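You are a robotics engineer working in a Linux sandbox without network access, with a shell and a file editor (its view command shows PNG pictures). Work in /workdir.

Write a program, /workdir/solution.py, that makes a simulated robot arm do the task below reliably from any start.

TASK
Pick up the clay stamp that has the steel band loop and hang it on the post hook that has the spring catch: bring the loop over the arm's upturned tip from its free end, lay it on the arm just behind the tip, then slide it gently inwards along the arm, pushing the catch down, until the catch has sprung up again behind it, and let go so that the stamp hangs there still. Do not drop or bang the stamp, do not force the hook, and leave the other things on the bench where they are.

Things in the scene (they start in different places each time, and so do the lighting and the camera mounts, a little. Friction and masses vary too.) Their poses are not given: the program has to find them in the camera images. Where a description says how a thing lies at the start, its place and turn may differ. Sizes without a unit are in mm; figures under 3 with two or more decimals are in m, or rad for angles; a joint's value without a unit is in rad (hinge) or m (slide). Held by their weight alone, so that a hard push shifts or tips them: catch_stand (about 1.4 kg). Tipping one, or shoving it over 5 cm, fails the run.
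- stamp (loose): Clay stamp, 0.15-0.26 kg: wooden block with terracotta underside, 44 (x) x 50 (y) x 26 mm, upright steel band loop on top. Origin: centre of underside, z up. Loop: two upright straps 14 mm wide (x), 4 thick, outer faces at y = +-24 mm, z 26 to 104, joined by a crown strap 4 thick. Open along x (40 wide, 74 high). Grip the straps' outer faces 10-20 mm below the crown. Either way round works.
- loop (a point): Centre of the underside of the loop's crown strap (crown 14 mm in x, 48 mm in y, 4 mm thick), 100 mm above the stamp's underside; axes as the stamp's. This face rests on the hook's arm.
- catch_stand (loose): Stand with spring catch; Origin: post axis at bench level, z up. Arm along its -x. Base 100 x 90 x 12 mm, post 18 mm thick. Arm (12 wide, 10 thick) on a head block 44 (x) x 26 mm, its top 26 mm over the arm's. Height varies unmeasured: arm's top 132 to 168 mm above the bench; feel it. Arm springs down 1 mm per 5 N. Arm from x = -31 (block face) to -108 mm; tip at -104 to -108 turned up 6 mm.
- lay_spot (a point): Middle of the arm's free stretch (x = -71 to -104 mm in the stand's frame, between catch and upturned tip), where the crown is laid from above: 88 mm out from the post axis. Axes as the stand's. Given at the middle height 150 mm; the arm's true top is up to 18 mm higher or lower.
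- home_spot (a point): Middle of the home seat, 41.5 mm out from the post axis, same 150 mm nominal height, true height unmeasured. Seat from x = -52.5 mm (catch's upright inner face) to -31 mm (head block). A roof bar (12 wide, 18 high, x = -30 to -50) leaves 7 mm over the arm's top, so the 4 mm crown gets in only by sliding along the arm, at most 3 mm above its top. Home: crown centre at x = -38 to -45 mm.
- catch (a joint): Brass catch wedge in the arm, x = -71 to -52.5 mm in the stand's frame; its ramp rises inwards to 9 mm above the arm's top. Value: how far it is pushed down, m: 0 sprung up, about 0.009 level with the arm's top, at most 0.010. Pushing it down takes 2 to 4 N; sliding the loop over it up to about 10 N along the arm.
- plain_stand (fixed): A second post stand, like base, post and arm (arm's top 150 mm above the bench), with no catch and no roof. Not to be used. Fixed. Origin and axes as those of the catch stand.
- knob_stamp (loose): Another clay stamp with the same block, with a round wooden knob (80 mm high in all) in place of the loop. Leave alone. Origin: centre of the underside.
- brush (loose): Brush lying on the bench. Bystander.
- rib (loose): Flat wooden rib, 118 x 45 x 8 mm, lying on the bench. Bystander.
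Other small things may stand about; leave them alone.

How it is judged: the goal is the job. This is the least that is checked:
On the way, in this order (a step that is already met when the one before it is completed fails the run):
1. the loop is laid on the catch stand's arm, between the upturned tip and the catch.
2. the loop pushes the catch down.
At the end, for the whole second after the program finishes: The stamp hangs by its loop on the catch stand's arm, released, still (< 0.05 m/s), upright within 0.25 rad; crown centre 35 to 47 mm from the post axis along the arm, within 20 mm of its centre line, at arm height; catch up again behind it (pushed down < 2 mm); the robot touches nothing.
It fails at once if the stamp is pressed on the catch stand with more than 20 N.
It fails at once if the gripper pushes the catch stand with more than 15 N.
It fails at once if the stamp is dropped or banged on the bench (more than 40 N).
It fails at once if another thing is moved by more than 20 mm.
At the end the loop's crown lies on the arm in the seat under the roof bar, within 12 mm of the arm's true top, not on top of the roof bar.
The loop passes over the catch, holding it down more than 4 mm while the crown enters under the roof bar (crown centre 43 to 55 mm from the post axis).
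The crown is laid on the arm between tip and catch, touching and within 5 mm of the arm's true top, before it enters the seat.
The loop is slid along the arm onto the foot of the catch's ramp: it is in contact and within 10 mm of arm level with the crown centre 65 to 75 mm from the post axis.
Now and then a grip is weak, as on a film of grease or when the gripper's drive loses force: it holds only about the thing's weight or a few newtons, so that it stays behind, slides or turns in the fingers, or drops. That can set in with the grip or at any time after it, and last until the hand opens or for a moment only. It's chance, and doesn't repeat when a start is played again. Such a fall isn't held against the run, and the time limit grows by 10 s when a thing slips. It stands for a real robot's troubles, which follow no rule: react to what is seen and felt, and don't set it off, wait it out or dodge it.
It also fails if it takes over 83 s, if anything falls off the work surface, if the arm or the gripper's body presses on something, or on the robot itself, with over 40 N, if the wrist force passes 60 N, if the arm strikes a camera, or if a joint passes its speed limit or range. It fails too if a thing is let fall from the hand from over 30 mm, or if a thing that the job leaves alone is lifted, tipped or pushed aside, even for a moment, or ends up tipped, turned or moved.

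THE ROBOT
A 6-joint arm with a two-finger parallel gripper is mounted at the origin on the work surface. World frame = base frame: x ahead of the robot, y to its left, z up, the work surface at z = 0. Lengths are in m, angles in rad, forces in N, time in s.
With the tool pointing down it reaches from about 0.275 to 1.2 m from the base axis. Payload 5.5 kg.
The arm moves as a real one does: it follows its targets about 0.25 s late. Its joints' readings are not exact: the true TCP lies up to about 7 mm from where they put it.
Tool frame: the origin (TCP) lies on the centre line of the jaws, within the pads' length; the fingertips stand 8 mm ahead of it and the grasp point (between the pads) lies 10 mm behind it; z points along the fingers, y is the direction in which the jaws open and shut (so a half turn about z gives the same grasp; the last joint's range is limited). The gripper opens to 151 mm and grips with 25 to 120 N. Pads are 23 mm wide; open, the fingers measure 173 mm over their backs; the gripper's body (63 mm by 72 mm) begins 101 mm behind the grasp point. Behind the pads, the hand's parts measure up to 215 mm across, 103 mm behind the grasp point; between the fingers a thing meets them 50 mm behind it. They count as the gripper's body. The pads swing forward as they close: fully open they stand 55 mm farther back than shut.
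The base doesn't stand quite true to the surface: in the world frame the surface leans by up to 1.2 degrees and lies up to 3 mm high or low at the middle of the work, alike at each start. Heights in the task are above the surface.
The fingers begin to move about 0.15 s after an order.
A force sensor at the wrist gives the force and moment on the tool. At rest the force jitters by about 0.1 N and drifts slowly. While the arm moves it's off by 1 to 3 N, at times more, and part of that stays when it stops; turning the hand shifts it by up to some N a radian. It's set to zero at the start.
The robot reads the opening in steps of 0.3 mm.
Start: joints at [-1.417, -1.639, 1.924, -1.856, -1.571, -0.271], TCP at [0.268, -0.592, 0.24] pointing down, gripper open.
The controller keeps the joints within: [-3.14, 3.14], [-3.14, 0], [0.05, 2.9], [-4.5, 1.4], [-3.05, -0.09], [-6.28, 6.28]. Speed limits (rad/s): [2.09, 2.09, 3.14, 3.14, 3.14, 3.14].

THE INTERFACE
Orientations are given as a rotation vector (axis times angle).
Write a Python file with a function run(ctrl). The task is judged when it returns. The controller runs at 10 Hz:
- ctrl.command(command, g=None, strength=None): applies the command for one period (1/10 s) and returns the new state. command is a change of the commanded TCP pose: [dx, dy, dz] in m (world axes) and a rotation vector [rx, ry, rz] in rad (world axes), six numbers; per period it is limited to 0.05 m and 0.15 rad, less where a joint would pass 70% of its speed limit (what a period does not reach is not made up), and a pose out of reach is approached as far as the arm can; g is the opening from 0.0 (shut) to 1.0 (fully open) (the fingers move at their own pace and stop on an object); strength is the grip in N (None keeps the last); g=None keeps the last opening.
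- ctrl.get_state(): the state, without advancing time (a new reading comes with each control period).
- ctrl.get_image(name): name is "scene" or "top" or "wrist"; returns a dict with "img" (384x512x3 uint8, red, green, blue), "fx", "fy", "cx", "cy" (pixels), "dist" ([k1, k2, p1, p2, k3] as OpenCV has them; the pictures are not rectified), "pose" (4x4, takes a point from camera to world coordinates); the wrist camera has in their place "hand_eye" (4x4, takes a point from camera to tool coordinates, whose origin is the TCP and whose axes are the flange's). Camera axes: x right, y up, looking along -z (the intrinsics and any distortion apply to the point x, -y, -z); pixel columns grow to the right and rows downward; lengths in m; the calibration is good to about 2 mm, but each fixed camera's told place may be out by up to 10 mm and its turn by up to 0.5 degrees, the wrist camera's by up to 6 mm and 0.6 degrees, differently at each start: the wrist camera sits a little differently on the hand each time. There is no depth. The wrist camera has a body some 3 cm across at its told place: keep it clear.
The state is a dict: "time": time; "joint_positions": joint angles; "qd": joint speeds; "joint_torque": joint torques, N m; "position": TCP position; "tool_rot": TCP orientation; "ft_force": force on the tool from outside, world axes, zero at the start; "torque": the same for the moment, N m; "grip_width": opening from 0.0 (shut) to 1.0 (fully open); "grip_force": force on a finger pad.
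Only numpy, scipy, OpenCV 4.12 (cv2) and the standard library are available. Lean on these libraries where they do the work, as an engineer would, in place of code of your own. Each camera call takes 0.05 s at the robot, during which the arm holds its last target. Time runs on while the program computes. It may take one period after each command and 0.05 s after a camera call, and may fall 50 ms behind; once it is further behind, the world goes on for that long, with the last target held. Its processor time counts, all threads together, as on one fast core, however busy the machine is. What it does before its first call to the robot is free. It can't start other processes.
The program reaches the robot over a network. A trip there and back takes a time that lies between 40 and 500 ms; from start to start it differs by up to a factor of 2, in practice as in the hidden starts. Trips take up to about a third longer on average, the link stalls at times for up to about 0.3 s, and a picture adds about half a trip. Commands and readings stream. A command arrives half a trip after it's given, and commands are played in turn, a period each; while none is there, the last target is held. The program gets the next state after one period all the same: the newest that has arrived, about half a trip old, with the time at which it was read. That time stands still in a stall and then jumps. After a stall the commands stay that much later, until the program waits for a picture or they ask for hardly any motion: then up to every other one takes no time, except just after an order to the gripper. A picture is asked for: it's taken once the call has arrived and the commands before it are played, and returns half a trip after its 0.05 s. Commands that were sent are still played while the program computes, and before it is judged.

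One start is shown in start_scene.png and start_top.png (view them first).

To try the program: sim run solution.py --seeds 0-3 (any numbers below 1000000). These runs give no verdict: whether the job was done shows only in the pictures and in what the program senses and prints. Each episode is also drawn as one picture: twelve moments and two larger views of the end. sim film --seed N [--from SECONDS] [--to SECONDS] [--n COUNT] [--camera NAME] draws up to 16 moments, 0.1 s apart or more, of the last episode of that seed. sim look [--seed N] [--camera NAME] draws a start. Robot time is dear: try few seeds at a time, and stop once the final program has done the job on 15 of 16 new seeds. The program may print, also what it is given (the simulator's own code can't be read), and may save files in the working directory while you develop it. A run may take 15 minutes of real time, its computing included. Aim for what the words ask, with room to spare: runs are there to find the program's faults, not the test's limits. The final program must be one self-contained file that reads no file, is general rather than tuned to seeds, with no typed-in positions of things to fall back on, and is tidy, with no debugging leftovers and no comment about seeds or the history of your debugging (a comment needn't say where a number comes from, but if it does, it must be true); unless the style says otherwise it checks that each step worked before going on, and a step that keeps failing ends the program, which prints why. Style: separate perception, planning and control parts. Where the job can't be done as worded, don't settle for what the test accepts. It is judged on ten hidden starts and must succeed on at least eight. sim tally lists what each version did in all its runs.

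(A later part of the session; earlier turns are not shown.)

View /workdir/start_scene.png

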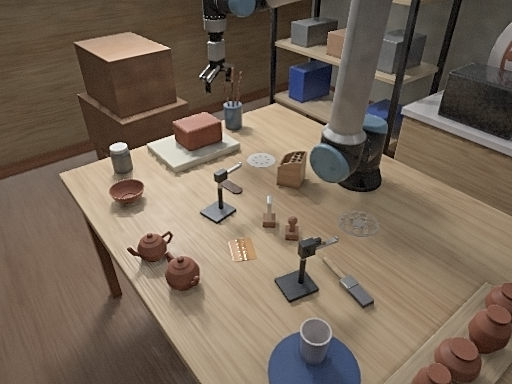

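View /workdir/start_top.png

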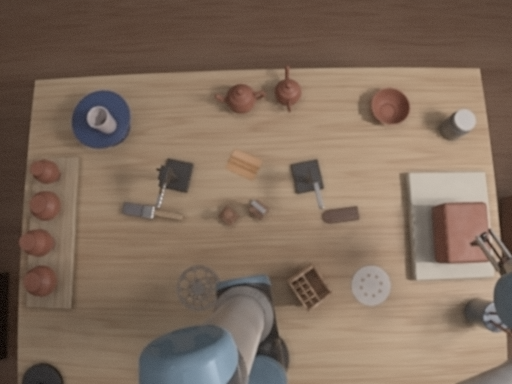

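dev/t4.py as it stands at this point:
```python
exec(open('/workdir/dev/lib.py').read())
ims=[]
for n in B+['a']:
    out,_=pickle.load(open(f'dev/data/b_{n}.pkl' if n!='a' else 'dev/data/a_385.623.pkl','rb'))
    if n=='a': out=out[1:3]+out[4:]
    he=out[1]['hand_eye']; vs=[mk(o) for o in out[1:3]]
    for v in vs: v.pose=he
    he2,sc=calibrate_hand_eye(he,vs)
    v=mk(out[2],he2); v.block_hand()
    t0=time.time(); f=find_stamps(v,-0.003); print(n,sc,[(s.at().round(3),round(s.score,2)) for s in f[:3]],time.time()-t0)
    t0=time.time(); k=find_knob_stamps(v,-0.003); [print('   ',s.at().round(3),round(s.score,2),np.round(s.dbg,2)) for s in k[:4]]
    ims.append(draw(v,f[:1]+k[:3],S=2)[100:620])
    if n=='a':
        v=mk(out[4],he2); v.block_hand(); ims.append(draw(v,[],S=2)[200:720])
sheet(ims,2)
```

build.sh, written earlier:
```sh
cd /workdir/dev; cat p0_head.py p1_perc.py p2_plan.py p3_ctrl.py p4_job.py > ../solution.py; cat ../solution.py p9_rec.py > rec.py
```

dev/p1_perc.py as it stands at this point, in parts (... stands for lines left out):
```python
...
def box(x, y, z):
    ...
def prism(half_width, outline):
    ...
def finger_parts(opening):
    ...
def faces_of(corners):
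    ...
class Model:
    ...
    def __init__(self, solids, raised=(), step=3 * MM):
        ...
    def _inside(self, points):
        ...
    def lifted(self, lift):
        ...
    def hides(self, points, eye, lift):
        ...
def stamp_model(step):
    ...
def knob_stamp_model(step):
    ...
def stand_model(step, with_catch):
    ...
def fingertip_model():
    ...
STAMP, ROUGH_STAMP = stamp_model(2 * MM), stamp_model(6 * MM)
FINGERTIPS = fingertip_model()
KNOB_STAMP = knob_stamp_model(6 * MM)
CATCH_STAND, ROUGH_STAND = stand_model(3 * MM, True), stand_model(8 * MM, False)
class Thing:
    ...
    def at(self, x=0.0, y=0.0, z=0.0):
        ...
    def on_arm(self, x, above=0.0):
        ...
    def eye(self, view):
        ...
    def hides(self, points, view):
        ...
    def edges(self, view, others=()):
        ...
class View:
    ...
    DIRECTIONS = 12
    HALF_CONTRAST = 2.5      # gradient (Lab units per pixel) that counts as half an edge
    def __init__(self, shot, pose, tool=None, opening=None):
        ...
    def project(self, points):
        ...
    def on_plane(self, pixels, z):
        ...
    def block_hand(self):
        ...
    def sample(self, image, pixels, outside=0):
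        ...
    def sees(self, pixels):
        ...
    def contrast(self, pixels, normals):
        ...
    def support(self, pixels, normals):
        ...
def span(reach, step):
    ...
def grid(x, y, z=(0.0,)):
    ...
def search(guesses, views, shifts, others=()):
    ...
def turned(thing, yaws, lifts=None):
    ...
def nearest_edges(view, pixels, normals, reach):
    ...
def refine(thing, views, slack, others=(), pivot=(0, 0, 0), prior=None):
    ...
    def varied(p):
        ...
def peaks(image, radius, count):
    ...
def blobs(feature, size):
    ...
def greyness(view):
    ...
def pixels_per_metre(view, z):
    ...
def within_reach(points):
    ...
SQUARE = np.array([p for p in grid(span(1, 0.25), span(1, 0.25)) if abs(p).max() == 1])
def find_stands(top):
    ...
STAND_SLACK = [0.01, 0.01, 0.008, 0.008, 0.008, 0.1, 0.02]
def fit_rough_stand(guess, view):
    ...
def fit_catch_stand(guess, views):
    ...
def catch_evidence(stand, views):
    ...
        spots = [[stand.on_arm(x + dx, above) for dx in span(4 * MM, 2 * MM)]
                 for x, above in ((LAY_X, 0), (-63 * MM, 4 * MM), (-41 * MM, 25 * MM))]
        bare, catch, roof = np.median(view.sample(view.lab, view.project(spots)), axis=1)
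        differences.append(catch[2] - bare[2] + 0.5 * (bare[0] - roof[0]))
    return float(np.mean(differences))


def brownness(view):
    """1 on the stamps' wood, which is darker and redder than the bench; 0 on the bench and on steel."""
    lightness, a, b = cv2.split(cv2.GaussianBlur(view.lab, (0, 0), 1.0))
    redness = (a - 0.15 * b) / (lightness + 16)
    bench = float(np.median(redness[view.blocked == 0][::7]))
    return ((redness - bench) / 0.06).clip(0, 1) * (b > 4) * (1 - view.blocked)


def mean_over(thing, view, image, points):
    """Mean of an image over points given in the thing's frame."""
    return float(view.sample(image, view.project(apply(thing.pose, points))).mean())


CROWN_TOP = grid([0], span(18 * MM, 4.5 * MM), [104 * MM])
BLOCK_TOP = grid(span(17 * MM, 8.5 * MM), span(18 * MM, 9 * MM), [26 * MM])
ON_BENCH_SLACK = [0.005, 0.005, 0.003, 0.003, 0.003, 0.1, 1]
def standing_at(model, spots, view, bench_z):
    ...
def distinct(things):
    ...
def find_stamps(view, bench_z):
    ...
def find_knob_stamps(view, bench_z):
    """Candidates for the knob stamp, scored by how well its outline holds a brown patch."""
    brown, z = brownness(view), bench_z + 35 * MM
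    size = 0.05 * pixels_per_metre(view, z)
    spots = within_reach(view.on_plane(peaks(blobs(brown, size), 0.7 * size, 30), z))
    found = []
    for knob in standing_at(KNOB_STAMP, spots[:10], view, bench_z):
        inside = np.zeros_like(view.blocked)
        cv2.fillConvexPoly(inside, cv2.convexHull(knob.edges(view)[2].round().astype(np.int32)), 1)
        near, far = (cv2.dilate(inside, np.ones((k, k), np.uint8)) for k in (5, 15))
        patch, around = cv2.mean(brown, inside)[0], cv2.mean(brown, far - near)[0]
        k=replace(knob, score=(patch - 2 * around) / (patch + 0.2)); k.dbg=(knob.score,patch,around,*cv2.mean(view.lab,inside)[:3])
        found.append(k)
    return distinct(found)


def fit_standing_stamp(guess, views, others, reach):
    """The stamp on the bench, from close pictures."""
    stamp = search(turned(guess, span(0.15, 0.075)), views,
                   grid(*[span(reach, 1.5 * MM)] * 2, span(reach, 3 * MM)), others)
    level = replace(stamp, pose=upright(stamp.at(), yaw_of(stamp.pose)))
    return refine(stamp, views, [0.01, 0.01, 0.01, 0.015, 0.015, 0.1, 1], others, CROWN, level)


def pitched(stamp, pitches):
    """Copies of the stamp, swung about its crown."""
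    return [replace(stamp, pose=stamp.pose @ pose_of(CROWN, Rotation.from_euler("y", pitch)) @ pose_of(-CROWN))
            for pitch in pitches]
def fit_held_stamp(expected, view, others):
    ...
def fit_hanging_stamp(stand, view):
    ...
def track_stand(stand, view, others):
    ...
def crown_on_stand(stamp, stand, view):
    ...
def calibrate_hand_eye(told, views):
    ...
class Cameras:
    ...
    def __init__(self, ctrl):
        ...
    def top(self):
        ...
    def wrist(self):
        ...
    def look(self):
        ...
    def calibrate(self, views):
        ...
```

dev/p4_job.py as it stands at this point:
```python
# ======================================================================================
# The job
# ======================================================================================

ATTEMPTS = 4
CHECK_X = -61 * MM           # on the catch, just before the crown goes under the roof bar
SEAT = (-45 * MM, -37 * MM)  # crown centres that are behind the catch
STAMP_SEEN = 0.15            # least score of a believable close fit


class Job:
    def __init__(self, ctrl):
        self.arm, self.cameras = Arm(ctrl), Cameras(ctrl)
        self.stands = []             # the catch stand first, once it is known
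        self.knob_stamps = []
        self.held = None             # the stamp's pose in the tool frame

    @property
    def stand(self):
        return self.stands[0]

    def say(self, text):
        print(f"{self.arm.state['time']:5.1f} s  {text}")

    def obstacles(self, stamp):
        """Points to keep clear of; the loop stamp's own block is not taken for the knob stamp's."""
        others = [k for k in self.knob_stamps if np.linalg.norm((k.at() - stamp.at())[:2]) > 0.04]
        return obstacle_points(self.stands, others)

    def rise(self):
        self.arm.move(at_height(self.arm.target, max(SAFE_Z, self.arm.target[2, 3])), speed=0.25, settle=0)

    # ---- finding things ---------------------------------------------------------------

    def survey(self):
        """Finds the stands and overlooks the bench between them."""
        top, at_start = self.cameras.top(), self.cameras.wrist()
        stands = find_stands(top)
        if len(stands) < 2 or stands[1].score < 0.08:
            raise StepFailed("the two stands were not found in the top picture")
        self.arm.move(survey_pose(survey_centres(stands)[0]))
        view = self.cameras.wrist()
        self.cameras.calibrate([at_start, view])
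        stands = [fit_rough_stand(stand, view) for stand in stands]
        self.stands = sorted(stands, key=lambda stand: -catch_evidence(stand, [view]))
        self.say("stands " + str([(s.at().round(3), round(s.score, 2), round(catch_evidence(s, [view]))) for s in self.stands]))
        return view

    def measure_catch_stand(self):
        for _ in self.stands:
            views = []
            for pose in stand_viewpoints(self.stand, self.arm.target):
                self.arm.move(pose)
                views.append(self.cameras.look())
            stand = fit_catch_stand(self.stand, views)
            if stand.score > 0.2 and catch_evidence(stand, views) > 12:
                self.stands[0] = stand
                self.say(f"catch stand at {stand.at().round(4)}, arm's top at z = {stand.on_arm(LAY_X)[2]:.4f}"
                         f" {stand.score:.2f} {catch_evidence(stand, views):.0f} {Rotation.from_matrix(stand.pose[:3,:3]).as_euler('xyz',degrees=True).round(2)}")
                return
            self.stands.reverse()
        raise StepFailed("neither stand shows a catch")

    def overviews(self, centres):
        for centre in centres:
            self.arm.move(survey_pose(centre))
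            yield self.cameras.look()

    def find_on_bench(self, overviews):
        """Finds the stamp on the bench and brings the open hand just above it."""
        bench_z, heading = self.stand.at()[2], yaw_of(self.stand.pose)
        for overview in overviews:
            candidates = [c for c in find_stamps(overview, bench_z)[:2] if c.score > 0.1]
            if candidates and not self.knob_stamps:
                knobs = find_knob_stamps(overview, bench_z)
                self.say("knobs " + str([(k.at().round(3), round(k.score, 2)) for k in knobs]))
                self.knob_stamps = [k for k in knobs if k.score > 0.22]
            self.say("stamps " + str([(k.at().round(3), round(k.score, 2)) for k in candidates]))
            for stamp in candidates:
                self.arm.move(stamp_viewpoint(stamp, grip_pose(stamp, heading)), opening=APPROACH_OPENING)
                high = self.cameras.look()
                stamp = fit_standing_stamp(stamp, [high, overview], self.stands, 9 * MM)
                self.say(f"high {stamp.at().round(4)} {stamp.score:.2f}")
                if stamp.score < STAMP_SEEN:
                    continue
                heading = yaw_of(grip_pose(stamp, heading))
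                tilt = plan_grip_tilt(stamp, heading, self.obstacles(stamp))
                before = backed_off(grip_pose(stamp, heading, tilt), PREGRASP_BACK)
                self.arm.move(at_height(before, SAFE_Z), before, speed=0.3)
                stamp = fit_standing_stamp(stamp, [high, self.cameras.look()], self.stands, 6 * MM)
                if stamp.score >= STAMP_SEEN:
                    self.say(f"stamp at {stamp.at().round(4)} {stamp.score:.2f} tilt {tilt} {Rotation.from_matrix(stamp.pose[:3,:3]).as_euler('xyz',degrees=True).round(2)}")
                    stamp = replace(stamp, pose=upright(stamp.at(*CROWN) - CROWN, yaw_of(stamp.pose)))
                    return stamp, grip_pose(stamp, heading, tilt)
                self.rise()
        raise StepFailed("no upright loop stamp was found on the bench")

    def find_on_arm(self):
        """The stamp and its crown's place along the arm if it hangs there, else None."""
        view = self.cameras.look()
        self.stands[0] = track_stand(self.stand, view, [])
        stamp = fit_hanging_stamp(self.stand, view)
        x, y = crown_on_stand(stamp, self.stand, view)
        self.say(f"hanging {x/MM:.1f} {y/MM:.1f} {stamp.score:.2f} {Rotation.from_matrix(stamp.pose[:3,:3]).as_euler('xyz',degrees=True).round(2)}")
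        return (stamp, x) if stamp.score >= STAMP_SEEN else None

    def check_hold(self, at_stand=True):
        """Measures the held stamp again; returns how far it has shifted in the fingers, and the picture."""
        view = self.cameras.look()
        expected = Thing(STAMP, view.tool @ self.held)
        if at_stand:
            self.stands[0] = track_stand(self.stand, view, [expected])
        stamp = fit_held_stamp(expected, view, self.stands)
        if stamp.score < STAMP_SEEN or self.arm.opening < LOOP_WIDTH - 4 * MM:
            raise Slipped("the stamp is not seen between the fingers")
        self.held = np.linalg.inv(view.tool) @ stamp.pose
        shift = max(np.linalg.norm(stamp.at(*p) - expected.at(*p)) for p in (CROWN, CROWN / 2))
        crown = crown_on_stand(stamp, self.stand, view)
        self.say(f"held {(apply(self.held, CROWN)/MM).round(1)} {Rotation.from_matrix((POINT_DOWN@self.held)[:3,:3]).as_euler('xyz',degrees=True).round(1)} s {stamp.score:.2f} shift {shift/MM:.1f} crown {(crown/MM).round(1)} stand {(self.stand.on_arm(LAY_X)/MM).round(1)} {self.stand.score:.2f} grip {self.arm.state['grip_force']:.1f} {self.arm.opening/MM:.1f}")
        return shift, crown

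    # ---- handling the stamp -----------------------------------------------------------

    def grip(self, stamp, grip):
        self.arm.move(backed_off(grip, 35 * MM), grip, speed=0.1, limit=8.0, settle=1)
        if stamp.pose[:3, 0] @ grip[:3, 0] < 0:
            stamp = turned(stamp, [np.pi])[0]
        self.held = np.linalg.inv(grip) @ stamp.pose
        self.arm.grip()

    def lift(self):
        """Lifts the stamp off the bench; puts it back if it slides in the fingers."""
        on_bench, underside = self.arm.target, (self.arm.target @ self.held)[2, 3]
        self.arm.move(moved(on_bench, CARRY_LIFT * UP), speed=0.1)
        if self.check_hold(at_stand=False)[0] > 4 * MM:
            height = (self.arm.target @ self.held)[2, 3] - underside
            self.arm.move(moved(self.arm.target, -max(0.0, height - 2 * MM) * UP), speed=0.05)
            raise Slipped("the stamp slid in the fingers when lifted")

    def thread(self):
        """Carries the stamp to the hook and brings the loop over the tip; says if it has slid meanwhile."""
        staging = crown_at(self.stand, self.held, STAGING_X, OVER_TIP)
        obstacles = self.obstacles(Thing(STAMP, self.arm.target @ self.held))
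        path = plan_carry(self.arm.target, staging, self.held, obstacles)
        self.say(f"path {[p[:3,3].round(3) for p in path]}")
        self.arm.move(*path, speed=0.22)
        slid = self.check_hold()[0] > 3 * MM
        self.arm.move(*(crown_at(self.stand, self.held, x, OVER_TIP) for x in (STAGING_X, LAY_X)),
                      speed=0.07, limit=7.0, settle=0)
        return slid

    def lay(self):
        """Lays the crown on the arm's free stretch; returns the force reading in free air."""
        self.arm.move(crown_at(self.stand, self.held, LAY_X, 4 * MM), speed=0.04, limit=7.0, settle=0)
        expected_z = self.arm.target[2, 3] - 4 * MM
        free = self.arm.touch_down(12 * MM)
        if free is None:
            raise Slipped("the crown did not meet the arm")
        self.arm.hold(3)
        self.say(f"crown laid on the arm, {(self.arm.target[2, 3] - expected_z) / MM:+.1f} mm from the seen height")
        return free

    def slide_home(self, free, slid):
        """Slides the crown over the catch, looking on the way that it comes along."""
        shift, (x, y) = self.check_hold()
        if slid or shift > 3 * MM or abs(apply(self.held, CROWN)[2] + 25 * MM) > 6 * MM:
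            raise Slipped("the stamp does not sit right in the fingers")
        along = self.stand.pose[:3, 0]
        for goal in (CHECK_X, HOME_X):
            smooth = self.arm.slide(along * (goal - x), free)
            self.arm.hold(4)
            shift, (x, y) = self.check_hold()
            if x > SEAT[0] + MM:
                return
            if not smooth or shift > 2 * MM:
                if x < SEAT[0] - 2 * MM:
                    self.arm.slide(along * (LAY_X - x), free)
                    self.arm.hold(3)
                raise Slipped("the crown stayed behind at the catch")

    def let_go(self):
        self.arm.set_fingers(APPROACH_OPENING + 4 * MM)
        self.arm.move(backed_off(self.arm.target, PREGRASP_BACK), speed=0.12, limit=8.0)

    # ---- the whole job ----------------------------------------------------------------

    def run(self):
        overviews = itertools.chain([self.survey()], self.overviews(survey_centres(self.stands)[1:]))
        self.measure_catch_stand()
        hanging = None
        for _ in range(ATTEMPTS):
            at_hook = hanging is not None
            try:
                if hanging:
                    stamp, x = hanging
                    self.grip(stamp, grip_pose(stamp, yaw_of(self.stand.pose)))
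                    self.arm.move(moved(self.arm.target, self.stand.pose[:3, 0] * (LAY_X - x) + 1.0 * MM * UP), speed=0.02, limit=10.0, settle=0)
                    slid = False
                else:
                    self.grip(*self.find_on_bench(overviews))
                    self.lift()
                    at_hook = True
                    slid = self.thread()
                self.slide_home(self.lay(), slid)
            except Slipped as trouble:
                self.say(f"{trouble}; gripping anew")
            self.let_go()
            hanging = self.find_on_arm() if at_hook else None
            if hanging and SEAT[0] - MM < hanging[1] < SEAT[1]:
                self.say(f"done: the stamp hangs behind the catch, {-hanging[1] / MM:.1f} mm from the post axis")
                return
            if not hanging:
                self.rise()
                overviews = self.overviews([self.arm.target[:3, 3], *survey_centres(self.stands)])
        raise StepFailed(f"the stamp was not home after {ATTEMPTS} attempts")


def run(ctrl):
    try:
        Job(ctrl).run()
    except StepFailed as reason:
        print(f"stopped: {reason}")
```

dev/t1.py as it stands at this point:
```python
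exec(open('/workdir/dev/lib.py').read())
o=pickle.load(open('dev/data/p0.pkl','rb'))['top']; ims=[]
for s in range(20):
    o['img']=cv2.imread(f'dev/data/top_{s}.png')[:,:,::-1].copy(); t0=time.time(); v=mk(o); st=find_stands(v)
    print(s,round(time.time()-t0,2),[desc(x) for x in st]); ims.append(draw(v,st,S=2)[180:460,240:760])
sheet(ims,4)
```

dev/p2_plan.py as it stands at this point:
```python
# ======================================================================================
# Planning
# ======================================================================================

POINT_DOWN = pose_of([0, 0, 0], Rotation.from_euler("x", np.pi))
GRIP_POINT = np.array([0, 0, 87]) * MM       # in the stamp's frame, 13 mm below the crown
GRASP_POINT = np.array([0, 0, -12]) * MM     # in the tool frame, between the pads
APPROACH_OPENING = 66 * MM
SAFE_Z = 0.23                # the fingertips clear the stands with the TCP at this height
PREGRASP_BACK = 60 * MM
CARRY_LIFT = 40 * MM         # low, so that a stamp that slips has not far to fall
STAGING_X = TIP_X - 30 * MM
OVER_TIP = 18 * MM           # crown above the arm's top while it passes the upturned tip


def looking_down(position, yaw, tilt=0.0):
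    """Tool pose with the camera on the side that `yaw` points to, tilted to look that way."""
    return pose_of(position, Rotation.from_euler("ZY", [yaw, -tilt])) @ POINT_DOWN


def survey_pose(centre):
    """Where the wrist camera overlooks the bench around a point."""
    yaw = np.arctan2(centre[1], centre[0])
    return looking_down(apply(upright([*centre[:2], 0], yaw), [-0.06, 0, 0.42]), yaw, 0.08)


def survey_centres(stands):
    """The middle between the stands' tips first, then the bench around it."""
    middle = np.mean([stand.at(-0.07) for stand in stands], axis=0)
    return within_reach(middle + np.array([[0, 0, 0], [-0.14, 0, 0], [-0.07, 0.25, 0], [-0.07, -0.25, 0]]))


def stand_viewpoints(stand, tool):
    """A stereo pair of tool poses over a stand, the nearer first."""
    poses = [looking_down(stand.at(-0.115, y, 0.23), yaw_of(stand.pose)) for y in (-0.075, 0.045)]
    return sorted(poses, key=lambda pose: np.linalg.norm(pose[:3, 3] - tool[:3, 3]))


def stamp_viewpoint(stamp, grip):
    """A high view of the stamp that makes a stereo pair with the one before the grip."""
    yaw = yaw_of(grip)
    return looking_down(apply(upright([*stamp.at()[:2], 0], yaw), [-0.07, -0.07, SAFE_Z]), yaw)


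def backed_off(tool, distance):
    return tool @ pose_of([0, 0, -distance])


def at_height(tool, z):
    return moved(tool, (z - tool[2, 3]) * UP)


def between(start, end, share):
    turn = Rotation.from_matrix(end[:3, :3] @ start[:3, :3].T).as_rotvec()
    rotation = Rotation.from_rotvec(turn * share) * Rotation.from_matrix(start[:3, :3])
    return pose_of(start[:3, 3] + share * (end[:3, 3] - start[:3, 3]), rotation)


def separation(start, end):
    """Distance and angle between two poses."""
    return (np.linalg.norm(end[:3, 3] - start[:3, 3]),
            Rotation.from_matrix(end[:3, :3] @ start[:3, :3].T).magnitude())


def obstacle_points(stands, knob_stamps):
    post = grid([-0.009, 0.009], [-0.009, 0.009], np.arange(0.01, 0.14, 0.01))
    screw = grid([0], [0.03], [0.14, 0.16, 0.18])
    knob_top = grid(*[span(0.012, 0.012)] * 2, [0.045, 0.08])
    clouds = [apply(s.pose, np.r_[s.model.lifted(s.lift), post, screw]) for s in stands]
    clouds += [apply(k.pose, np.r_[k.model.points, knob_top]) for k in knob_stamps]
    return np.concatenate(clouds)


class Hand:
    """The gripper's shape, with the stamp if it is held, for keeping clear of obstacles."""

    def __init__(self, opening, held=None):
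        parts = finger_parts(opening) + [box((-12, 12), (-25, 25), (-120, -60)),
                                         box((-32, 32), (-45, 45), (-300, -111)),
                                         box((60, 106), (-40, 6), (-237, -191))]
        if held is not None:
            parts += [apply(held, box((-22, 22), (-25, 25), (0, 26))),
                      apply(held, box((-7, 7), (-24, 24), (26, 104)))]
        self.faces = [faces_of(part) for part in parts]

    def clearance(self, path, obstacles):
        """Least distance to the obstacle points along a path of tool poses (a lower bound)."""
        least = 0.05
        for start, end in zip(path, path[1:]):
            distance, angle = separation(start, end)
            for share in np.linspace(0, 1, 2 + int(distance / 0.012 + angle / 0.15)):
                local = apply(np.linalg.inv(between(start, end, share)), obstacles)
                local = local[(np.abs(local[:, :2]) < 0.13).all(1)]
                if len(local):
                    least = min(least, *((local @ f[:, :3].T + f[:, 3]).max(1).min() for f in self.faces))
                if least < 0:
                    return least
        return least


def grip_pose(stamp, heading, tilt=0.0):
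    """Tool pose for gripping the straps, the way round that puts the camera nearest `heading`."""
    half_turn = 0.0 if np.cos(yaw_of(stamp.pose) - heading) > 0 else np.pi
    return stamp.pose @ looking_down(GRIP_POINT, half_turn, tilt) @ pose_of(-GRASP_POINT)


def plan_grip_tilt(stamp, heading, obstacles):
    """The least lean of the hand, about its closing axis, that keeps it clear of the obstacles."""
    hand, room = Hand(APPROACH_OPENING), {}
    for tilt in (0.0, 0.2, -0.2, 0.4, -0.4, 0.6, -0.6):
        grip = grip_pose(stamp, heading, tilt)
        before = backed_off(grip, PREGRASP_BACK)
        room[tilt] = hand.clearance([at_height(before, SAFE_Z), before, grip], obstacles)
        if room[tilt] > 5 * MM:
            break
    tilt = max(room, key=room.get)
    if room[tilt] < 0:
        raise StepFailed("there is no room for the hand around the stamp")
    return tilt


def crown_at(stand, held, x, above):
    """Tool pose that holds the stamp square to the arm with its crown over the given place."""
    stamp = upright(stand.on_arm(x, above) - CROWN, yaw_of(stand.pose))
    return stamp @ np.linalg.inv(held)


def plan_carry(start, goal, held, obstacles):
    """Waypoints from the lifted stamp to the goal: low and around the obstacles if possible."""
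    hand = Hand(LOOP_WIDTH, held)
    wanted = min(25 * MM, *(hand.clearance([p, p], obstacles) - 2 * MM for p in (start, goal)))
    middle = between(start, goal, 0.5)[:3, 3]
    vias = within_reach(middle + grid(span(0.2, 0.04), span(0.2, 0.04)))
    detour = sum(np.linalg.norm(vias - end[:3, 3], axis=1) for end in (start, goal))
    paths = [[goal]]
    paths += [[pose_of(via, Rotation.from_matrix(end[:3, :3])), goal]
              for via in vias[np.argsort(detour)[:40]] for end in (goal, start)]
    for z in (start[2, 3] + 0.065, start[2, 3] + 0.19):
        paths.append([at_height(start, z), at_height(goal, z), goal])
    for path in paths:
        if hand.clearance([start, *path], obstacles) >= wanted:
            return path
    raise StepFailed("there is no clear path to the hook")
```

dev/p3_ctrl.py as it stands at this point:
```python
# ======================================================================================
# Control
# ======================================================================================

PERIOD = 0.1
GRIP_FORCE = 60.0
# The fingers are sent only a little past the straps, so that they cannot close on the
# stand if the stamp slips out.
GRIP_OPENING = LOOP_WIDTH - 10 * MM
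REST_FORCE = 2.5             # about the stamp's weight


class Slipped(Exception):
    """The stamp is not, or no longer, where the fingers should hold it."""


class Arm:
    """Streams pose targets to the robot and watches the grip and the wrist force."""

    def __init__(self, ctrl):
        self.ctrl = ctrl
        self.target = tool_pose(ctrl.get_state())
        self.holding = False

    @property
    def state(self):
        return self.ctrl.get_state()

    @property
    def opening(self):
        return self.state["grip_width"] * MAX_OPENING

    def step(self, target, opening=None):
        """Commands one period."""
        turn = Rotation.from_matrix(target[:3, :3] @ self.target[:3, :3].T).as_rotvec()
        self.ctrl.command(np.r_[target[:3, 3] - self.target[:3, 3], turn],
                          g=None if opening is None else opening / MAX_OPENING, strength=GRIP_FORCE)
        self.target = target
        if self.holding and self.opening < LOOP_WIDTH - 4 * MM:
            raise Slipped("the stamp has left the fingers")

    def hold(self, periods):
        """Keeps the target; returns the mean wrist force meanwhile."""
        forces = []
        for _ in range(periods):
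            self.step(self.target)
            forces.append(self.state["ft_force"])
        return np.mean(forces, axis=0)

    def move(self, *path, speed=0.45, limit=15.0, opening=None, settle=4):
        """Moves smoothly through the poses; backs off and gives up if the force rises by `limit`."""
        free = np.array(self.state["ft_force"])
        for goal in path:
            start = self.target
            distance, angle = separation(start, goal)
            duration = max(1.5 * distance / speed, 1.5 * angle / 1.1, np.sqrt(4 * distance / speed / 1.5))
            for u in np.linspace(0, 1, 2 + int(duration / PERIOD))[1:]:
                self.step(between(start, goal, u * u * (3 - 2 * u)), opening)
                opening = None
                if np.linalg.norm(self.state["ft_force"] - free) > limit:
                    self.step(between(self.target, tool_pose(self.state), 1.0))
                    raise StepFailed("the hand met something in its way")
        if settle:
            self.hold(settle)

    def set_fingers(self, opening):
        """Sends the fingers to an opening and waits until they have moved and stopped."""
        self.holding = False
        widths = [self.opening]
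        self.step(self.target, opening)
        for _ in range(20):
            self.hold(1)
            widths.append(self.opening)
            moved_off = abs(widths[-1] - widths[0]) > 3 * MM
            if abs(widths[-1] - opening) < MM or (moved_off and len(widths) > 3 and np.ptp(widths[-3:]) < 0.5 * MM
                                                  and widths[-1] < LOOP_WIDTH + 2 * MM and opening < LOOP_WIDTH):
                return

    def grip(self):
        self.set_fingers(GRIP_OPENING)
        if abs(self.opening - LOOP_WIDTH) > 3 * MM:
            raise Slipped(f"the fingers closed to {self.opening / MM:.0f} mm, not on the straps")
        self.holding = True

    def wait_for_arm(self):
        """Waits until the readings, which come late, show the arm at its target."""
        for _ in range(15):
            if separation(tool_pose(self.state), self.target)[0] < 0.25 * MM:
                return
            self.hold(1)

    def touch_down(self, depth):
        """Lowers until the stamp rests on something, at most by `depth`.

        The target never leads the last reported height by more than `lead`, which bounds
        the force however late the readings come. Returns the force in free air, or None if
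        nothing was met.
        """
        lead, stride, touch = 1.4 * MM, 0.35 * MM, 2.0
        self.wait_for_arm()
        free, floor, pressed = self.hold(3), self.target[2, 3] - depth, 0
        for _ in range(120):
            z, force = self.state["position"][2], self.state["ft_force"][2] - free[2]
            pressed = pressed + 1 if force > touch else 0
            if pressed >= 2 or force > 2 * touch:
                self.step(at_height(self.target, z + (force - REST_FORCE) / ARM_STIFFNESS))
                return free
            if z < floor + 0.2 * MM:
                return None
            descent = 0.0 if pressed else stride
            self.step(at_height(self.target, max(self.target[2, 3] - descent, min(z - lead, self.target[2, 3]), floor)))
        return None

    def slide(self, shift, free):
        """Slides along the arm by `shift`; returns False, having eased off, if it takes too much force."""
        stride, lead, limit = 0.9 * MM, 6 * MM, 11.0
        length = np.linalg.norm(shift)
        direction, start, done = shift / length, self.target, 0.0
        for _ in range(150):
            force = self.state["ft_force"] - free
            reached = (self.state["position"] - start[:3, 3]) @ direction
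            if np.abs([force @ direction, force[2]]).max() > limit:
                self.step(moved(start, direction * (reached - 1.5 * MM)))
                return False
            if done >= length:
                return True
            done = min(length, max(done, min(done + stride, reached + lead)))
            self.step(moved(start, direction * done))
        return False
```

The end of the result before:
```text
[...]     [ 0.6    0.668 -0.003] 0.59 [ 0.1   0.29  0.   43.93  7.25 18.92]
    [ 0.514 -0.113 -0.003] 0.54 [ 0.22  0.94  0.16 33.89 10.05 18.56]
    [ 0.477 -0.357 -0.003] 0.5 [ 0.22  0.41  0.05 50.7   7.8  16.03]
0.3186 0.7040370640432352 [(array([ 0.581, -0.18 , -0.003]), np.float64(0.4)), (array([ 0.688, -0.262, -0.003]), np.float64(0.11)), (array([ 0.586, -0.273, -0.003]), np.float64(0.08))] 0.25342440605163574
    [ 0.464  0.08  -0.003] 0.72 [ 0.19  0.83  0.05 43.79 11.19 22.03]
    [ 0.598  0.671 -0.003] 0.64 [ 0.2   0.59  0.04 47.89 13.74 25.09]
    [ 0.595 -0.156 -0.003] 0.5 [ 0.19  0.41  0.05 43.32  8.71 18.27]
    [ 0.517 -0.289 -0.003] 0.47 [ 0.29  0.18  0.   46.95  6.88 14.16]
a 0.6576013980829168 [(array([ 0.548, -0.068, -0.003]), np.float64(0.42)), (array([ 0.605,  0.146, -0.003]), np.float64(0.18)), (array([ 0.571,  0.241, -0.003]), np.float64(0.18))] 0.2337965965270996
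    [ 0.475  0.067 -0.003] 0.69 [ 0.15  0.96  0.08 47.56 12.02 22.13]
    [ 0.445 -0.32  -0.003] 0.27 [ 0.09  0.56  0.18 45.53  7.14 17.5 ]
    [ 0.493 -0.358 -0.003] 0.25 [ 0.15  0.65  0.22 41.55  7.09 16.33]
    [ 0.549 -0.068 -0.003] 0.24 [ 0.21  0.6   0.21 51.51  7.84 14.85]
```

```bash
cd /workdir; python3 - <<'E'
s=open('dev/p1_perc.py').read()
a=s.index('def brownness'); b=s.index('def mean_over')
s=s[:a]+'''def brownness(view):
    """1 on the stamps' wood, which is redder than the bench; 0 on the bench, its shadows and steel."""
    _, a, b = cv2.split(cv2.GaussianBlur(view.lab, (0, 0), 1.0))
    bench = float(np.median((a / np.maximum(b, 1))[view.blocked == 0][::7]))
    return ((a - bench * b - 0.5) / 4).clip(0, 1) * (b / 6 - 1).clip(0, 1) * (1 - view.blocked)


'''+s[b:]
s=s.replace("score=(patch - 2 * around) / (patch + 0.2))","score=patch - 1.5 * around)")
open('dev/p1_perc.py','w').write(s)
E
sed -i 's/k.score > 0.22/k.score > 0.4/' dev/p4_job.py
OMP_NUM_THREADS=1 python3 dev/t4.py; sh dev/build.sh; sim run dev/rec.py --seeds 0
```

```text
0.3054 0.6822847893386969 [(array([ 0.484, -0.004, -0.003]), np.float64(0.41)), (array([ 0.476, -0.363, -0.003]), np.float64(0.17)), (array([ 0.493,  0.166, -0.003]), np.float64(0.16))] 0.23081564903259277
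    [ 0.496  0.084 -0.003] 0.73 [ 0.24  0.86  0.09 43.25 11.61 20.8 ]
    [ 0.48  -0.005 -0.003] 0.48 [ 0.17  0.67  0.12 47.29  9.73 17.09]
    [ 0.797 -0.402 -0.003] 0.31 [ 0.17  0.9   0.39 47.84 18.36 20.24]
    [ 0.821 -0.152 -0.003] 0.11 [ 0.11  0.99  0.59 48.39 19.97 21.79]
0.3154 0.7654417027442367 [(array([ 0.56 ,  0.011, -0.003]), np.float64(0.44)), (array([ 0.572,  0.211, -0.003]), np.float64(0.1)), (array([ 0.523,  0.352, -0.003]), np.float64(0.07))] 0.22524094581604004
    [ 0.56   0.011 -0.003] 0.66 [ 0.26  0.74  0.06 46.29  8.65 17.24]
    [ 0.498  0.671 -0.003] 0.43 [ 0.08  0.77  0.22 50.54 17.49 25.8 ]
    [ 0.82   0.07  -0.003] 0.2 [ 0.09  0.92  0.48 41.58 18.36 24.7 ]
    [ 0.6    0.681 -0.003] 0.19 [ 0.12  0.84  0.43 49.74 18.14 26.11]
0.3409 0.7445135387250851 [(array([ 0.468,  0.733, -0.003]), np.float64(0.12)), (array([ 0.363,  0.277, -0.003]), np.float64(0.08)), (array([ 0.564,  0.125, -0.003]), np.float64(0.06))] 0.21976971626281738
    [ 0.448  0.071 -0.003] 0.82 [ 0.27  0.84  0.01 39.5  12.75 22.77]
    [ 0.599 -0.163 -0.003] 0.46 [ 0.19  0.63  0.11 44.78 11.78 22.45]
    [ 0.326  0.891 -0.003] 0.22 [ 0.13  0.43  0.14 26.8   7.3  12.28]
    [ 0.591  0.681 -0.003] 0.19 [ 0.21  0.82  0.42 52.4  20.75 25.79]
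0.2991 0.6822382133695449 [(array([ 0.464,  0.161, -0.003]), np.float64(0.32)), (array([ 0.604,  0.15 , -0.003]), np.float64(0.16)), (array([ 0.568,  0.141, -0.003]), np.float64(0.14))] 0.22434782981872559
    [ 0.516 -0.067 -0.003] 0.45 [ 0.18  0.69  0.16 36.45  8.8  18.78]
    [ 0.812 -0.39  -0.003] 0.44 [ 0.18  0.84  0.27 47.1  16.55 20.64]
    [ 0.481  0.662 -0.003] 0.42 [ 0.06  0.42  0.   50.84  9.41 20.91]
    [ 0.364  0.679 -0.003] 0.32 [ 0.17  0.32  0.   41.95  9.72 16.41]
0.3374 0.6350633753141968 [(array([ 0.514,  0.194, -0.003]), np.float64(0.36)), (array([ 0.606, -0.279, -0.003]), np.float64(0.13)), (array([ 0.597,  0.231, -0.003]), np.float64(0.1))] 0.2183825969696045
    [ 0.513 -0.115 -0.003] 0.68 [ 0.22  0.75  0.05 34.04 10.05 18.55]
    [ 0.366  0.706 -0.003] 0.54 [ 0.14  0.54  0.   38.09 11.4  16.88]
    [ 0.747 -0.372 -0.003] 0.39 [ 0.08  0.59  0.13 35.85 11.72 17.1 ]
    [ 0.477 -0.357 -0.003] 0.31 [ 0.21  0.37  0.04 50.62  7.81 16.02]
0.3186 0.7040370640432352 [(array([ 0.581, -0.18 , -0.003]), np.float64(0.37)), (array([ 0.606,  0.17 , -0.003]), np.float64(0.12)), (array([ 0.688, -0.262, -0.003]), np.float64(0.09))] 0.23664283752441406
    [ 0.586  0.685 -0.003] 0.72 [ 0.17  0.72  0.   45.52 16.4  25.26]
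    [ 0.464  0.08  -0.003] 0.48 [ 0.19  0.48  0.   43.85 11.17 22.04]
    [ 0.498  0.666 -0.004] 0.29 [ 0.14  0.66  0.25 46.06 16.21 24.54]
    [ 0.517 -0.289 -0.003] 0.18 [ 0.29  0.18  0.   46.95  6.88 14.16]
a 0.6576013980829168 [(array([ 0.548, -0.068, -0.003]), np.float64(0.42)), (array([ 0.571,  0.241, -0.003]), np.float64(0.13)), (array([ 0.255, -0.173, -0.003]), np.float64(0.03))] 0.2453618049621582
    [ 0.476  0.067 -0.003] 0.92 [ 0.17  0.93  0.01 47.25 12.06 22.06]
    [ 0.549 -0.068 -0.003] 0.48 [ 0.21  0.58  0.07 51.51  7.84 14.85]
    [ 0.493 -0.359 -0.003] 0.27 [ 0.14  0.45  0.12 41.27  7.09 16.21]
    [ 0.444 -0.319 -0.003] 0.21 [ 0.1   0.38  0.11 46.09  7.12 17.71]
seed 0: ran (17.72 s, 0.93 s of it while the program computed)
  peaks (forces smoothed over 0.04 s; joint_speed as a share of its limit): {'wrist_N': 16.0, 'joint_speed': 0.43}
  printed:
      4.1 s  stands [(array([0.619, 0.307, 0.   ]), np.float64(0.41), 39), (array([ 0.628, -0.101, -0.   ]), np.float64(0.43), 5)]
      8.0 s  catch stand at [ 0.6203  0.3072 -0.0047], arm's top at z = 0.1609 0.45 42 [ -0.31   0.25 -19.49]
      8.2 s  knobs [(array([ 0.46 , -0.092, -0.005]), 0.66), (array([ 0.791,  0.03 , -0.005]), 0.51), (array([ 0.773,  0.062, -0.005]), 0.39), (array([ 0.264, -0.157, -0.005]), 0.27), (array([ 0.805, -0.14 , -0.005]), 0.23), (array([ 0.458,  0.099, -0.005]), 0.2), (array([ 0.464, -0.302, -0.005]), 0.17), (array([ 0.51 , -0.342, -0.005]), 0.13), (array([ 0.421,  0.255, -0.005]), 0.02), (array([ 0.45 ,  0.575, -0.005]), -0.01)]
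      8.2 s  stamps [(array([ 0.459,  0.091, -0.005]), np.float64(0.35)), (array([ 0.577, -0.134, -0.005]), np.float64(0.17))]
     10.6 s  high [ 0.459   0.0894 -0.0121] 0.28
     13.3 s  stamp at [0.459  0.0877 0.0023] 0.41 tilt 0.0 [-0.02 -0.21 92.66]
    stopped: the hand met something in its way
    rec 0.3257_0
seed 0 drawn, picture: /workdir/pics/film_10_0.png
1 run
```

```bash
cd /workdir; cat > dev/log.py <<'E'
exec(open('/workdir/dev/lib.py').read())
import sys
shots,log=pickle.load(open(f'/workdir/dev/data/r_{sys.argv[1]}.pkl','rb'))
a,b=float(sys.argv[2]),float(sys.argv[3])
p=np.array(shots[0]['state']['position'])
for s in log:
    p=p+s['cmd'][:3]
    if a<=s['time']<=b: print('%.2f'%s['time'],(s['position']*1000).round(1),((p-s['position'])*1000).round(1),s['ft_force'].round(1),s['torque'].round(2),'%.1f %.1f'%(s['grip_width']*151,s['grip_force']),s['g'])
print([round(s['state']['time'],1) for s in shots])
sheet([cv2.resize(s['img'][:,:,::-1],None,fx=1.25,fy=1.25,interpolation=cv2.INTER_CUBIC) for s in shots[2:]],3)
E
python3 dev/log.py 0.3257_0 13 20
```

View /workdir/dev/v.png

```text
13.44 [459.8  88.5 123. ] [-0.1 -0.1 -0.9] [-0.3  0.   0.1] [-0.01 -0.03 -0.  ] 65.9 0.0 None
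13.55 [459.8  88.5 122.9] [-0.2 -0.3 -2.8] [-0.2 -0.   0.1] [-0.01 -0.03 -0.  ] 65.9 0.0 None
13.63 [459.8  88.5 122.8] [-0.4 -0.6 -5.2] [-0.2 -0.1  0.1] [-0.01 -0.03  0.  ] 65.9 0.0 None
13.76 [459.7  88.4 122.1] [-0.6 -0.8 -7. ] [ 0.1 -0.2  0.1] [-0.   -0.04 -0.  ] 65.9 0.0 None
13.86 [459.6  88.2 120.7] [-0.6 -0.9 -7.6] [-0.4  0.1  0.3] [-0.   -0.03  0.  ] 65.9 0.0 None
13.96 [459.5  88.  118.8] [-0.5 -0.7 -6.5] [-1.3  0.   0.8] [ 0.01 -0.01  0.  ] 65.9 0.0 None
14.05 [459.3  87.8 116.9] [-0.4 -0.5 -5.5] [-0.3  0.7 -0. ] [ 0.02 -0.02  0.  ] 65.9 0.0 None
14.13 [459.2  87.6 115.3] [-0.2 -0.3 -6.6] [-0.2  0.3 -0.2] [ 0.02 -0.01 -0.  ] 65.9 0.0 None
14.26 [459.   87.4 113.5] [-0.1 -0.2 -8.7] [-0.2  0.  -0.2] [ 0.02 -0.01 -0.  ] 65.9 0.0 None
14.36 [459.   87.3 112.1] [ -0.1  -0.1 -12. ] [-0.1 -0.1 -0. ] [ 0.01 -0.02  0.  ] 65.9 0.0 None
14.46 [459.   87.3 110. ] [ -0.1  -0.  -15.2] [ 0.  -0.3 -0. ] [ 0.01 -0.02 -0.  ] 65.9 0.0 None
14.55 [459.   87.3 107.4] [ -0.1  -0.  -17.7] [ 0.1 -0.1  0. ] [ 0.01 -0.01  0.  ] 65.9 0.0 None
14.64 [459.1  87.3 103.9] [ -0.1   0.  -19. ] [ 0.  -0.4 -0.3] [ 0.01 -0.02  0.  ] 65.9 0.0 None
14.74 [459.1  87.3  99.5] [ -0.1   0.  -18.6] [-0.2 -0.2 -0.2] [ 0.02 -0.01 -0.  ] 65.9 0.0 None
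14.85 [459.   87.3  94.4] [ -0.1   0.  -16.1] [-0.3  0.  -0.4] [ 0.02 -0.01  0.01] 65.9 0.0 None
14.94 [459.   87.3  90. ] [ -0.1   0.  -12.7] [-0.3 -0.4 -0.3] [ 0.02 -0.01 -0.  ] 65.9 0.0 None
15.04 [459.   87.3  85.7] [-0.   0.  -8.4] [-0.6 -0.1 -0.1] [ 0.02 -0.01  0.  ] 65.9 0.0 None
15.16 [458.9  87.3  81.8] [-0.   0.  -4.5] [-0.8  0.2 -0.3] [ 0.01 -0.01 -0.01] 65.9 0.0 0.25165562913907286
15.25 [458.9  87.3  79.8] [ 0.  -0.  -2.4] [ 0.1  0.2 -0. ] [ 0.02 -0.01 -0.  ] 65.9 0.0 None
15.36 [458.9  87.3  78.5] [ 0.  -0.  -1.1] [ 0.1 -0.4 -0.3] [ 0.01 -0.02 -0.  ] 65.9 0.0 None
15.45 [458.9  87.3  77.9] [ 0.  -0.  -0.6] [ 0.2  0.  -0.2] [ 0.01 -0.01  0.  ] 54.5 0.0 None
15.55 [459.5  87.2  78.1] [-0.5  0.1 -0.8] [-1.5 -0.3 10.6] [ 0.03  0.82 -0.01] 46.7 62.9 None
15.65 [459.5  87.1  78.1] [-0.6  0.1 -0.8] [-2.9 -0.  12.9] [ 0.16  1.75 -0.01] 46.7 63.0 None
15.76 [459.5  87.1  78.1] [-0.6  0.1 -0.8] [-3.6  0.3 14.5] [ 0.21  2.1  -0.02] 46.7 63.1 None
15.86 [459.6  87.1  78.1] [-0.6  0.1  0.2] [-4.1  0.3 14.9] [ 0.23  2.24 -0.02] 46.7 63.2 None
15.96 [459.5  87.1  78.1] [-0.6  0.1  2.8] [-4.2  0.3 15.2] [ 0.23  2.31 -0.02] 46.7 63.2 None
16.06 [459.5  87.2  78.1] [-0.6  0.1  6.5] [-1.8 -0.1  9.6] [ 0.09  1.21 -0.02] 46.7 62.8 None
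16.16 [459.1  87.2  78.3] [-0.1  0.  11.1] [-0.1 -0.1 -2.7] [-0.01  0.03 -0.  ] 46.7 61.9 None
16.24 [458.7  87.3  79.2] [ 0.4 -0.1 -0.9] [ 0.2 -0.3 -2.5] [ 0.01 -0.    0.01] 46.7 61.9 None
[0.2, 0.5, 3.9, 6.1, 6.3, 8.0, 10.5, 13.3]
```

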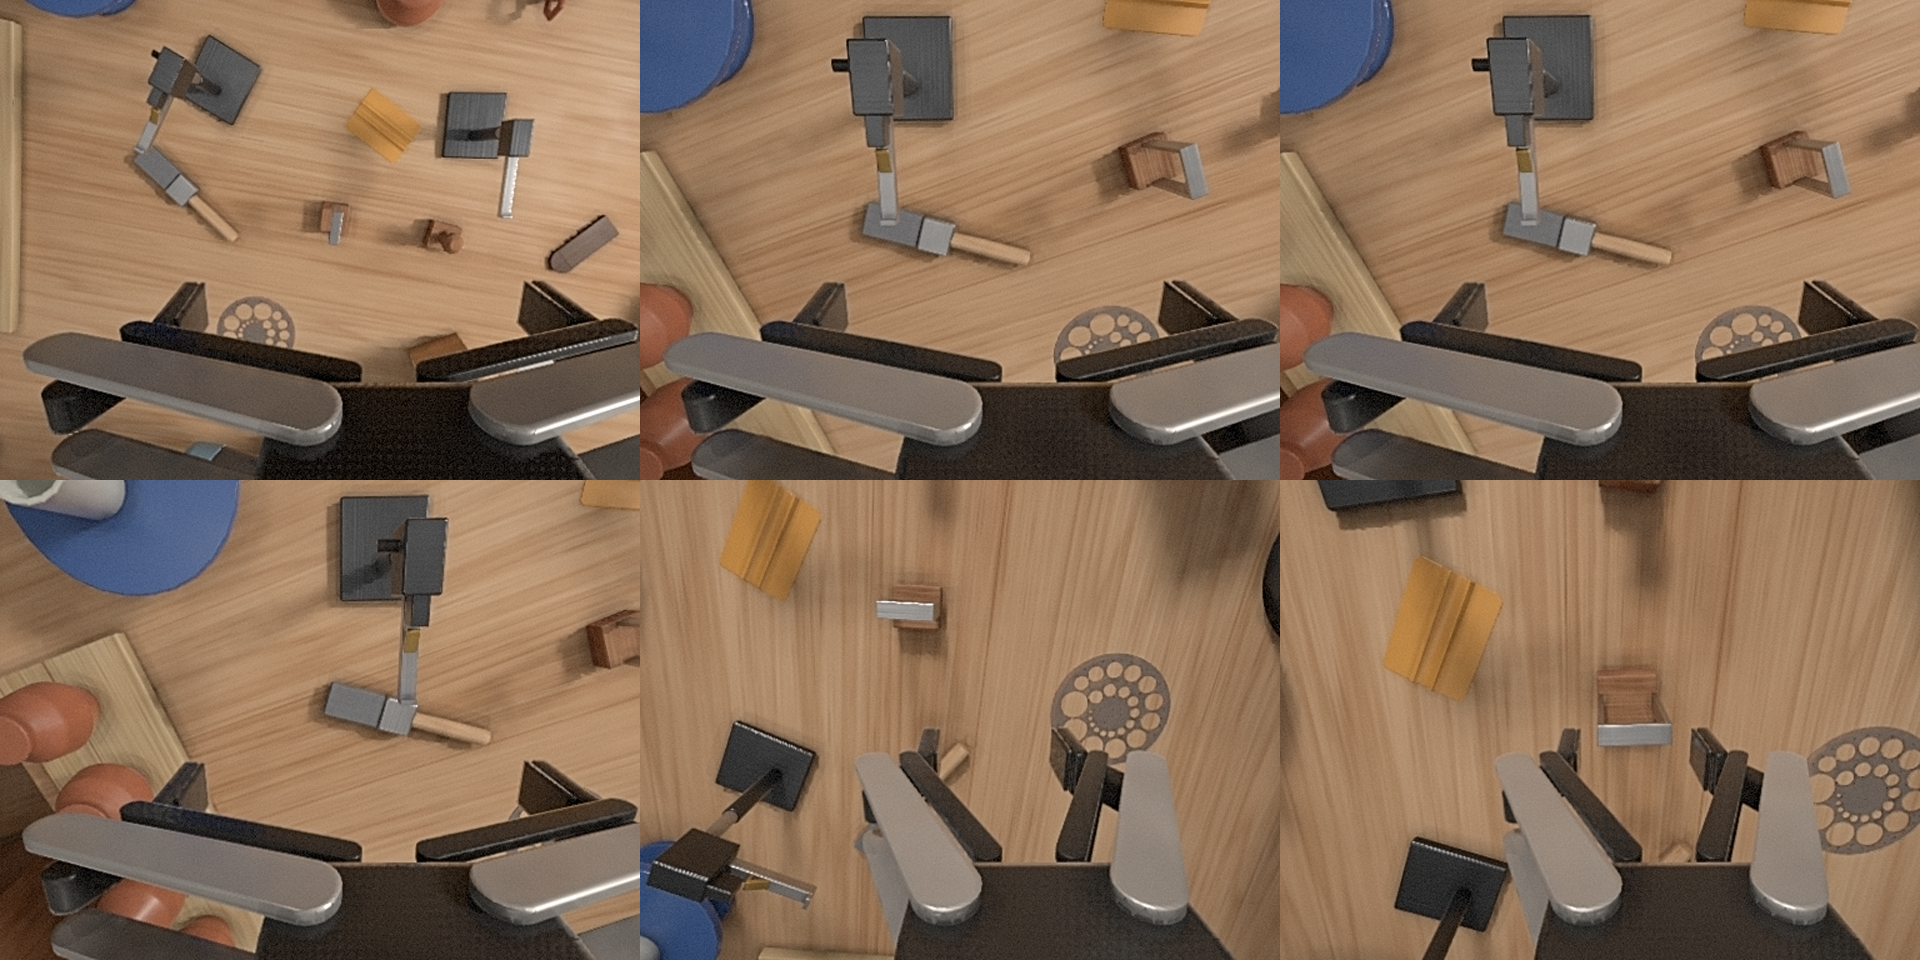

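```bash
cd /workdir; python3 - <<'E'
def sub(f,*pairs):
    s=open(f).read()
    for a,b in pairs:
        assert a in s,a
        s=s.replace(a,b)
    open(f,'w').write(s)
sub('dev/p1_perc.py',('''def fit_standing_stamp(guess, views, others, reach):
    """The stamp on the bench, from close pictures."""
    stamp = search(turned(guess, span(0.15, 0.075)), views,
                   grid(*[span(reach, 1.5 * MM)] * 2, span(reach, 3 * MM)), others)
    level = replace(stamp, pose=upright(stamp.at(), yaw_of(stamp.pose)))
    return refine(stamp, views, [0.01, 0.01, 0.01, 0.015, 0.015, 0.1, 1], others, CROWN, level)
''','''def fit_standing_stamp(guess, views, others):
    """The stamp on the bench, from close pictures; its height is taken as guessed if there is but one."""
    across, height = (6 * MM, 14 * MM) if len(views) > 1 else (18 * MM, 0.0)
    stamp = search(turned(guess, span(0.15, 0.075)), views,
                   grid(*[span(across, 1.5 * MM)] * 2, span(height, 2 * MM)), others)
    level = replace(stamp, pose=upright(stamp.at(), yaw_of(stamp.pose)))
    return refine(stamp, views, [0.01, 0.01, height + MM, 0.015, 0.015, 0.1, 1], others, CROWN, level)
'''))
sub('dev/p4_job.py',("[high, overview], self.stands, 9 * MM)","[high], self.stands)"),("self.stands, 6 * MM)","self.stands)"),("limit=8.0, settle=1)","limit=8.0, settle=2)"),("CARRY_LIFT * UP), speed=0.1)","CARRY_LIFT * UP), speed=0.1, limit=25.0)"))
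sub('dev/p2_plan.py',("[-0.07, -0.07, SAFE_Z]","[-0.095, -0.06, SAFE_Z]"))
sub('dev/p3_ctrl.py',("GRIP_FORCE = 60.0","GRIP_FORCE = 40.0"))
s=open('dev/p3_ctrl.py').read()
a=s.index('    def set_fingers'); b=s.index('    def wait_for_arm')
s=s[:a]+'''    def wait_until(self, condition, periods=20):
        for _ in range(periods):
            if condition():
                return True
            self.hold(1)
        return condition()

    def release(self, opening):
        self.holding = False
        self.step(self.target, opening)
        if not self.wait_until(lambda: self.opening > opening - 3 * MM):
            raise StepFailed("the fingers did not open")

    def grip(self):
        """Closes on the straps, giving way upwards as the pads swing forward."""
        self.step(self.target, GRIP_OPENING)
        self.hold(1)
        self.step(moved(self.target, 0.5 * MM * UP))
        self.wait_until(lambda: self.opening < LOOP_WIDTH + MM)
        self.hold(2)
        if abs(self.opening - LOOP_WIDTH) > 3 * MM:
            raise Slipped(f"the fingers closed to {self.opening / MM:.0f} mm, not on the straps")
        self.holding = True

'''+s[s.index('    def touch_down'):]
s=s.replace("        self.wait_for_arm()\n","        self.wait_until(lambda: separation(tool_pose(self.state), self.target)[0] < 0.4 * MM)\n")
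open('dev/p3_ctrl.py','w').write(s)
sub('dev/p4_job.py',("self.arm.set_fingers(","self.arm.release("))
E
sh dev/build.sh; sim run dev/rec.py --seeds 0
```

```text
seed 0: ran (87.11 s, 3.69 s of it while the program computed)
  peaks (forces smoothed over 0.04 s; joint_speed as a share of its limit): {'wrist_N': 9.01, 'joint_speed': 0.43}
  printed:
      4.2 s  stands [(array([0.619, 0.307, 0.   ]), np.float64(0.42), 38), (array([ 0.628, -0.101, -0.   ]), np.float64(0.45), 6)]
      8.1 s  catch stand at [ 0.6201  0.307  -0.004 ], arm's top at z = 0.1611 0.44 41 [ -0.37   0.28 -19.52]
      8.3 s  knobs [(array([ 0.458, -0.092, -0.004]), 0.69), (array([ 0.79 ,  0.028, -0.004]), 0.58), (array([ 0.773,  0.061, -0.004]), 0.38), (array([ 0.265, -0.156, -0.004]), 0.27), (array([ 0.805, -0.14 , -0.004]), 0.23), (array([ 0.459,  0.099, -0.004]), 0.21), (array([ 0.466, -0.304, -0.004]), 0.17), (array([ 0.51 , -0.342, -0.004]), 0.12), (array([ 0.42 ,  0.57 , -0.004]), 0.04), (array([ 0.421,  0.255, -0.004]), 0.03)]
      8.3 s  stamps [(array([ 0.459,  0.091, -0.004]), np.float64(0.34)), (array([ 0.577, -0.134, -0.004]), np.float64(0.17))]
     10.6 s  high [ 0.4587  0.0864 -0.0039] 0.40
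     13.5 s  stamp at [0.4591 0.0864 0.0019] 0.42 tilt 0.0 [-0.06  0.56 92.73]
     18.2 s  held [ -7.9   0.  -10.2] [-0.1 16.4 -0.3] s 0.49 shift 25.4 crown [ -73.2 -268.7] stand [538.3 337.1 161.1] 0.44 grip 41.7 46.9
     19.9 s  the stamp slid in the fingers when lifted; gripping anew
     26.6 s  stamps [(array([ 0.455,  0.089, -0.004]), np.float64(0.43)), (array([ 0.552, -0.139, -0.004]), np.float64(0.14))]
     29.9 s  high [ 0.4583  0.0868 -0.0038] 0.44
     32.9 s  stamp at [0.4568 0.0865 0.0004] 0.39 tilt 0.0 [-0.02  0.64 92.68]
     37.7 s  held [ -7.7   0.1 -10.7] [-0.  16.5 -0.1] s 0.47 shift 25.0 crown [ -75.  -269.8] stand [538.3 337.1 161.1] 0.44 grip 41.6 47.2
     39.4 s  the stamp slid in the fingers when lifted; gripping anew
     46.0 s  stamps [(array([ 0.453,  0.089, -0.004]), np.float64(0.42)), (array([ 0.552, -0.139, -0.004]), np.float64(0.14))]
     49.3 s  high [ 0.456   0.0867 -0.0038] 0.45
     52.3 s  stamp at [0.455  0.0864 0.0008] 0.42 tilt 0.0 [-0.15  0.6  92.48]
     57.0 s  held [  0.5  -0.4 -25.3] [ 0.  -0.5 -0.1] s 0.37 shift 1.1 crown [ -77.3 -271.9] stand [538.3 337.1 161.1] 0.44 grip 29.3 47.5
     57.1 s  path [array([0.432, 0.181, 0.135]), array([0.489, 0.354, 0.154])]
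     61.2 s  held [ -0.2  -0.3 -25.4] [ 0.1 -0.9  0.2] s 0.54 shift 0.7 crown [-149.5   -1.3] stand [538.3 336.2 161.1] 0.49 grip 29.3 47.5
     66.3 s  crown laid on the arm, +2.3 mm from the seen height
     66.8 s  held [ -0.4  -0.2 -25.2] [ 0.1 -1.   0.3] s 0.46 shift 0.3 crown [-88.8   0.3] stand [537.8 335.8 161. ] 0.57 grip 29.7 47.5
     70.8 s  held [ -6.4  -0.2 -24.3] [  0.1 -10.    0.3] s 0.54 shift 6.1 crown [-67.1   0.3] stand [537.8 335.8 160.9] 0.56 grip 44.7 46.9
     73.5 s  the crown stayed behind at the catch; gripping anew
     76.0 s  hanging -86.1 -0.5 0.41 [  0.44   5.07 -19.29]
     82.7 s  crown laid on the arm, +1.0 mm from the seen height
     83.2 s  held [  0.8   0.3 -26.3] [ -0.1 -10.    0.2] s 0.54 shift 9.7 crown [-88.5  -0.3] stand [537.9 335.9 161. ] 0.52 grip 43.5 47.2
     83.2 s  the stamp does not sit right in the fingers; gripping anew
     85.7 s  hanging -85.9 -0.3 0.42 [  0.56   3.18 -18.88]
    stopped: the stamp was not home after 4 attempts
    rec 0.3257_1
seed 0 drawn, picture: /workdir/pics/film_11_0.png
1 run
```

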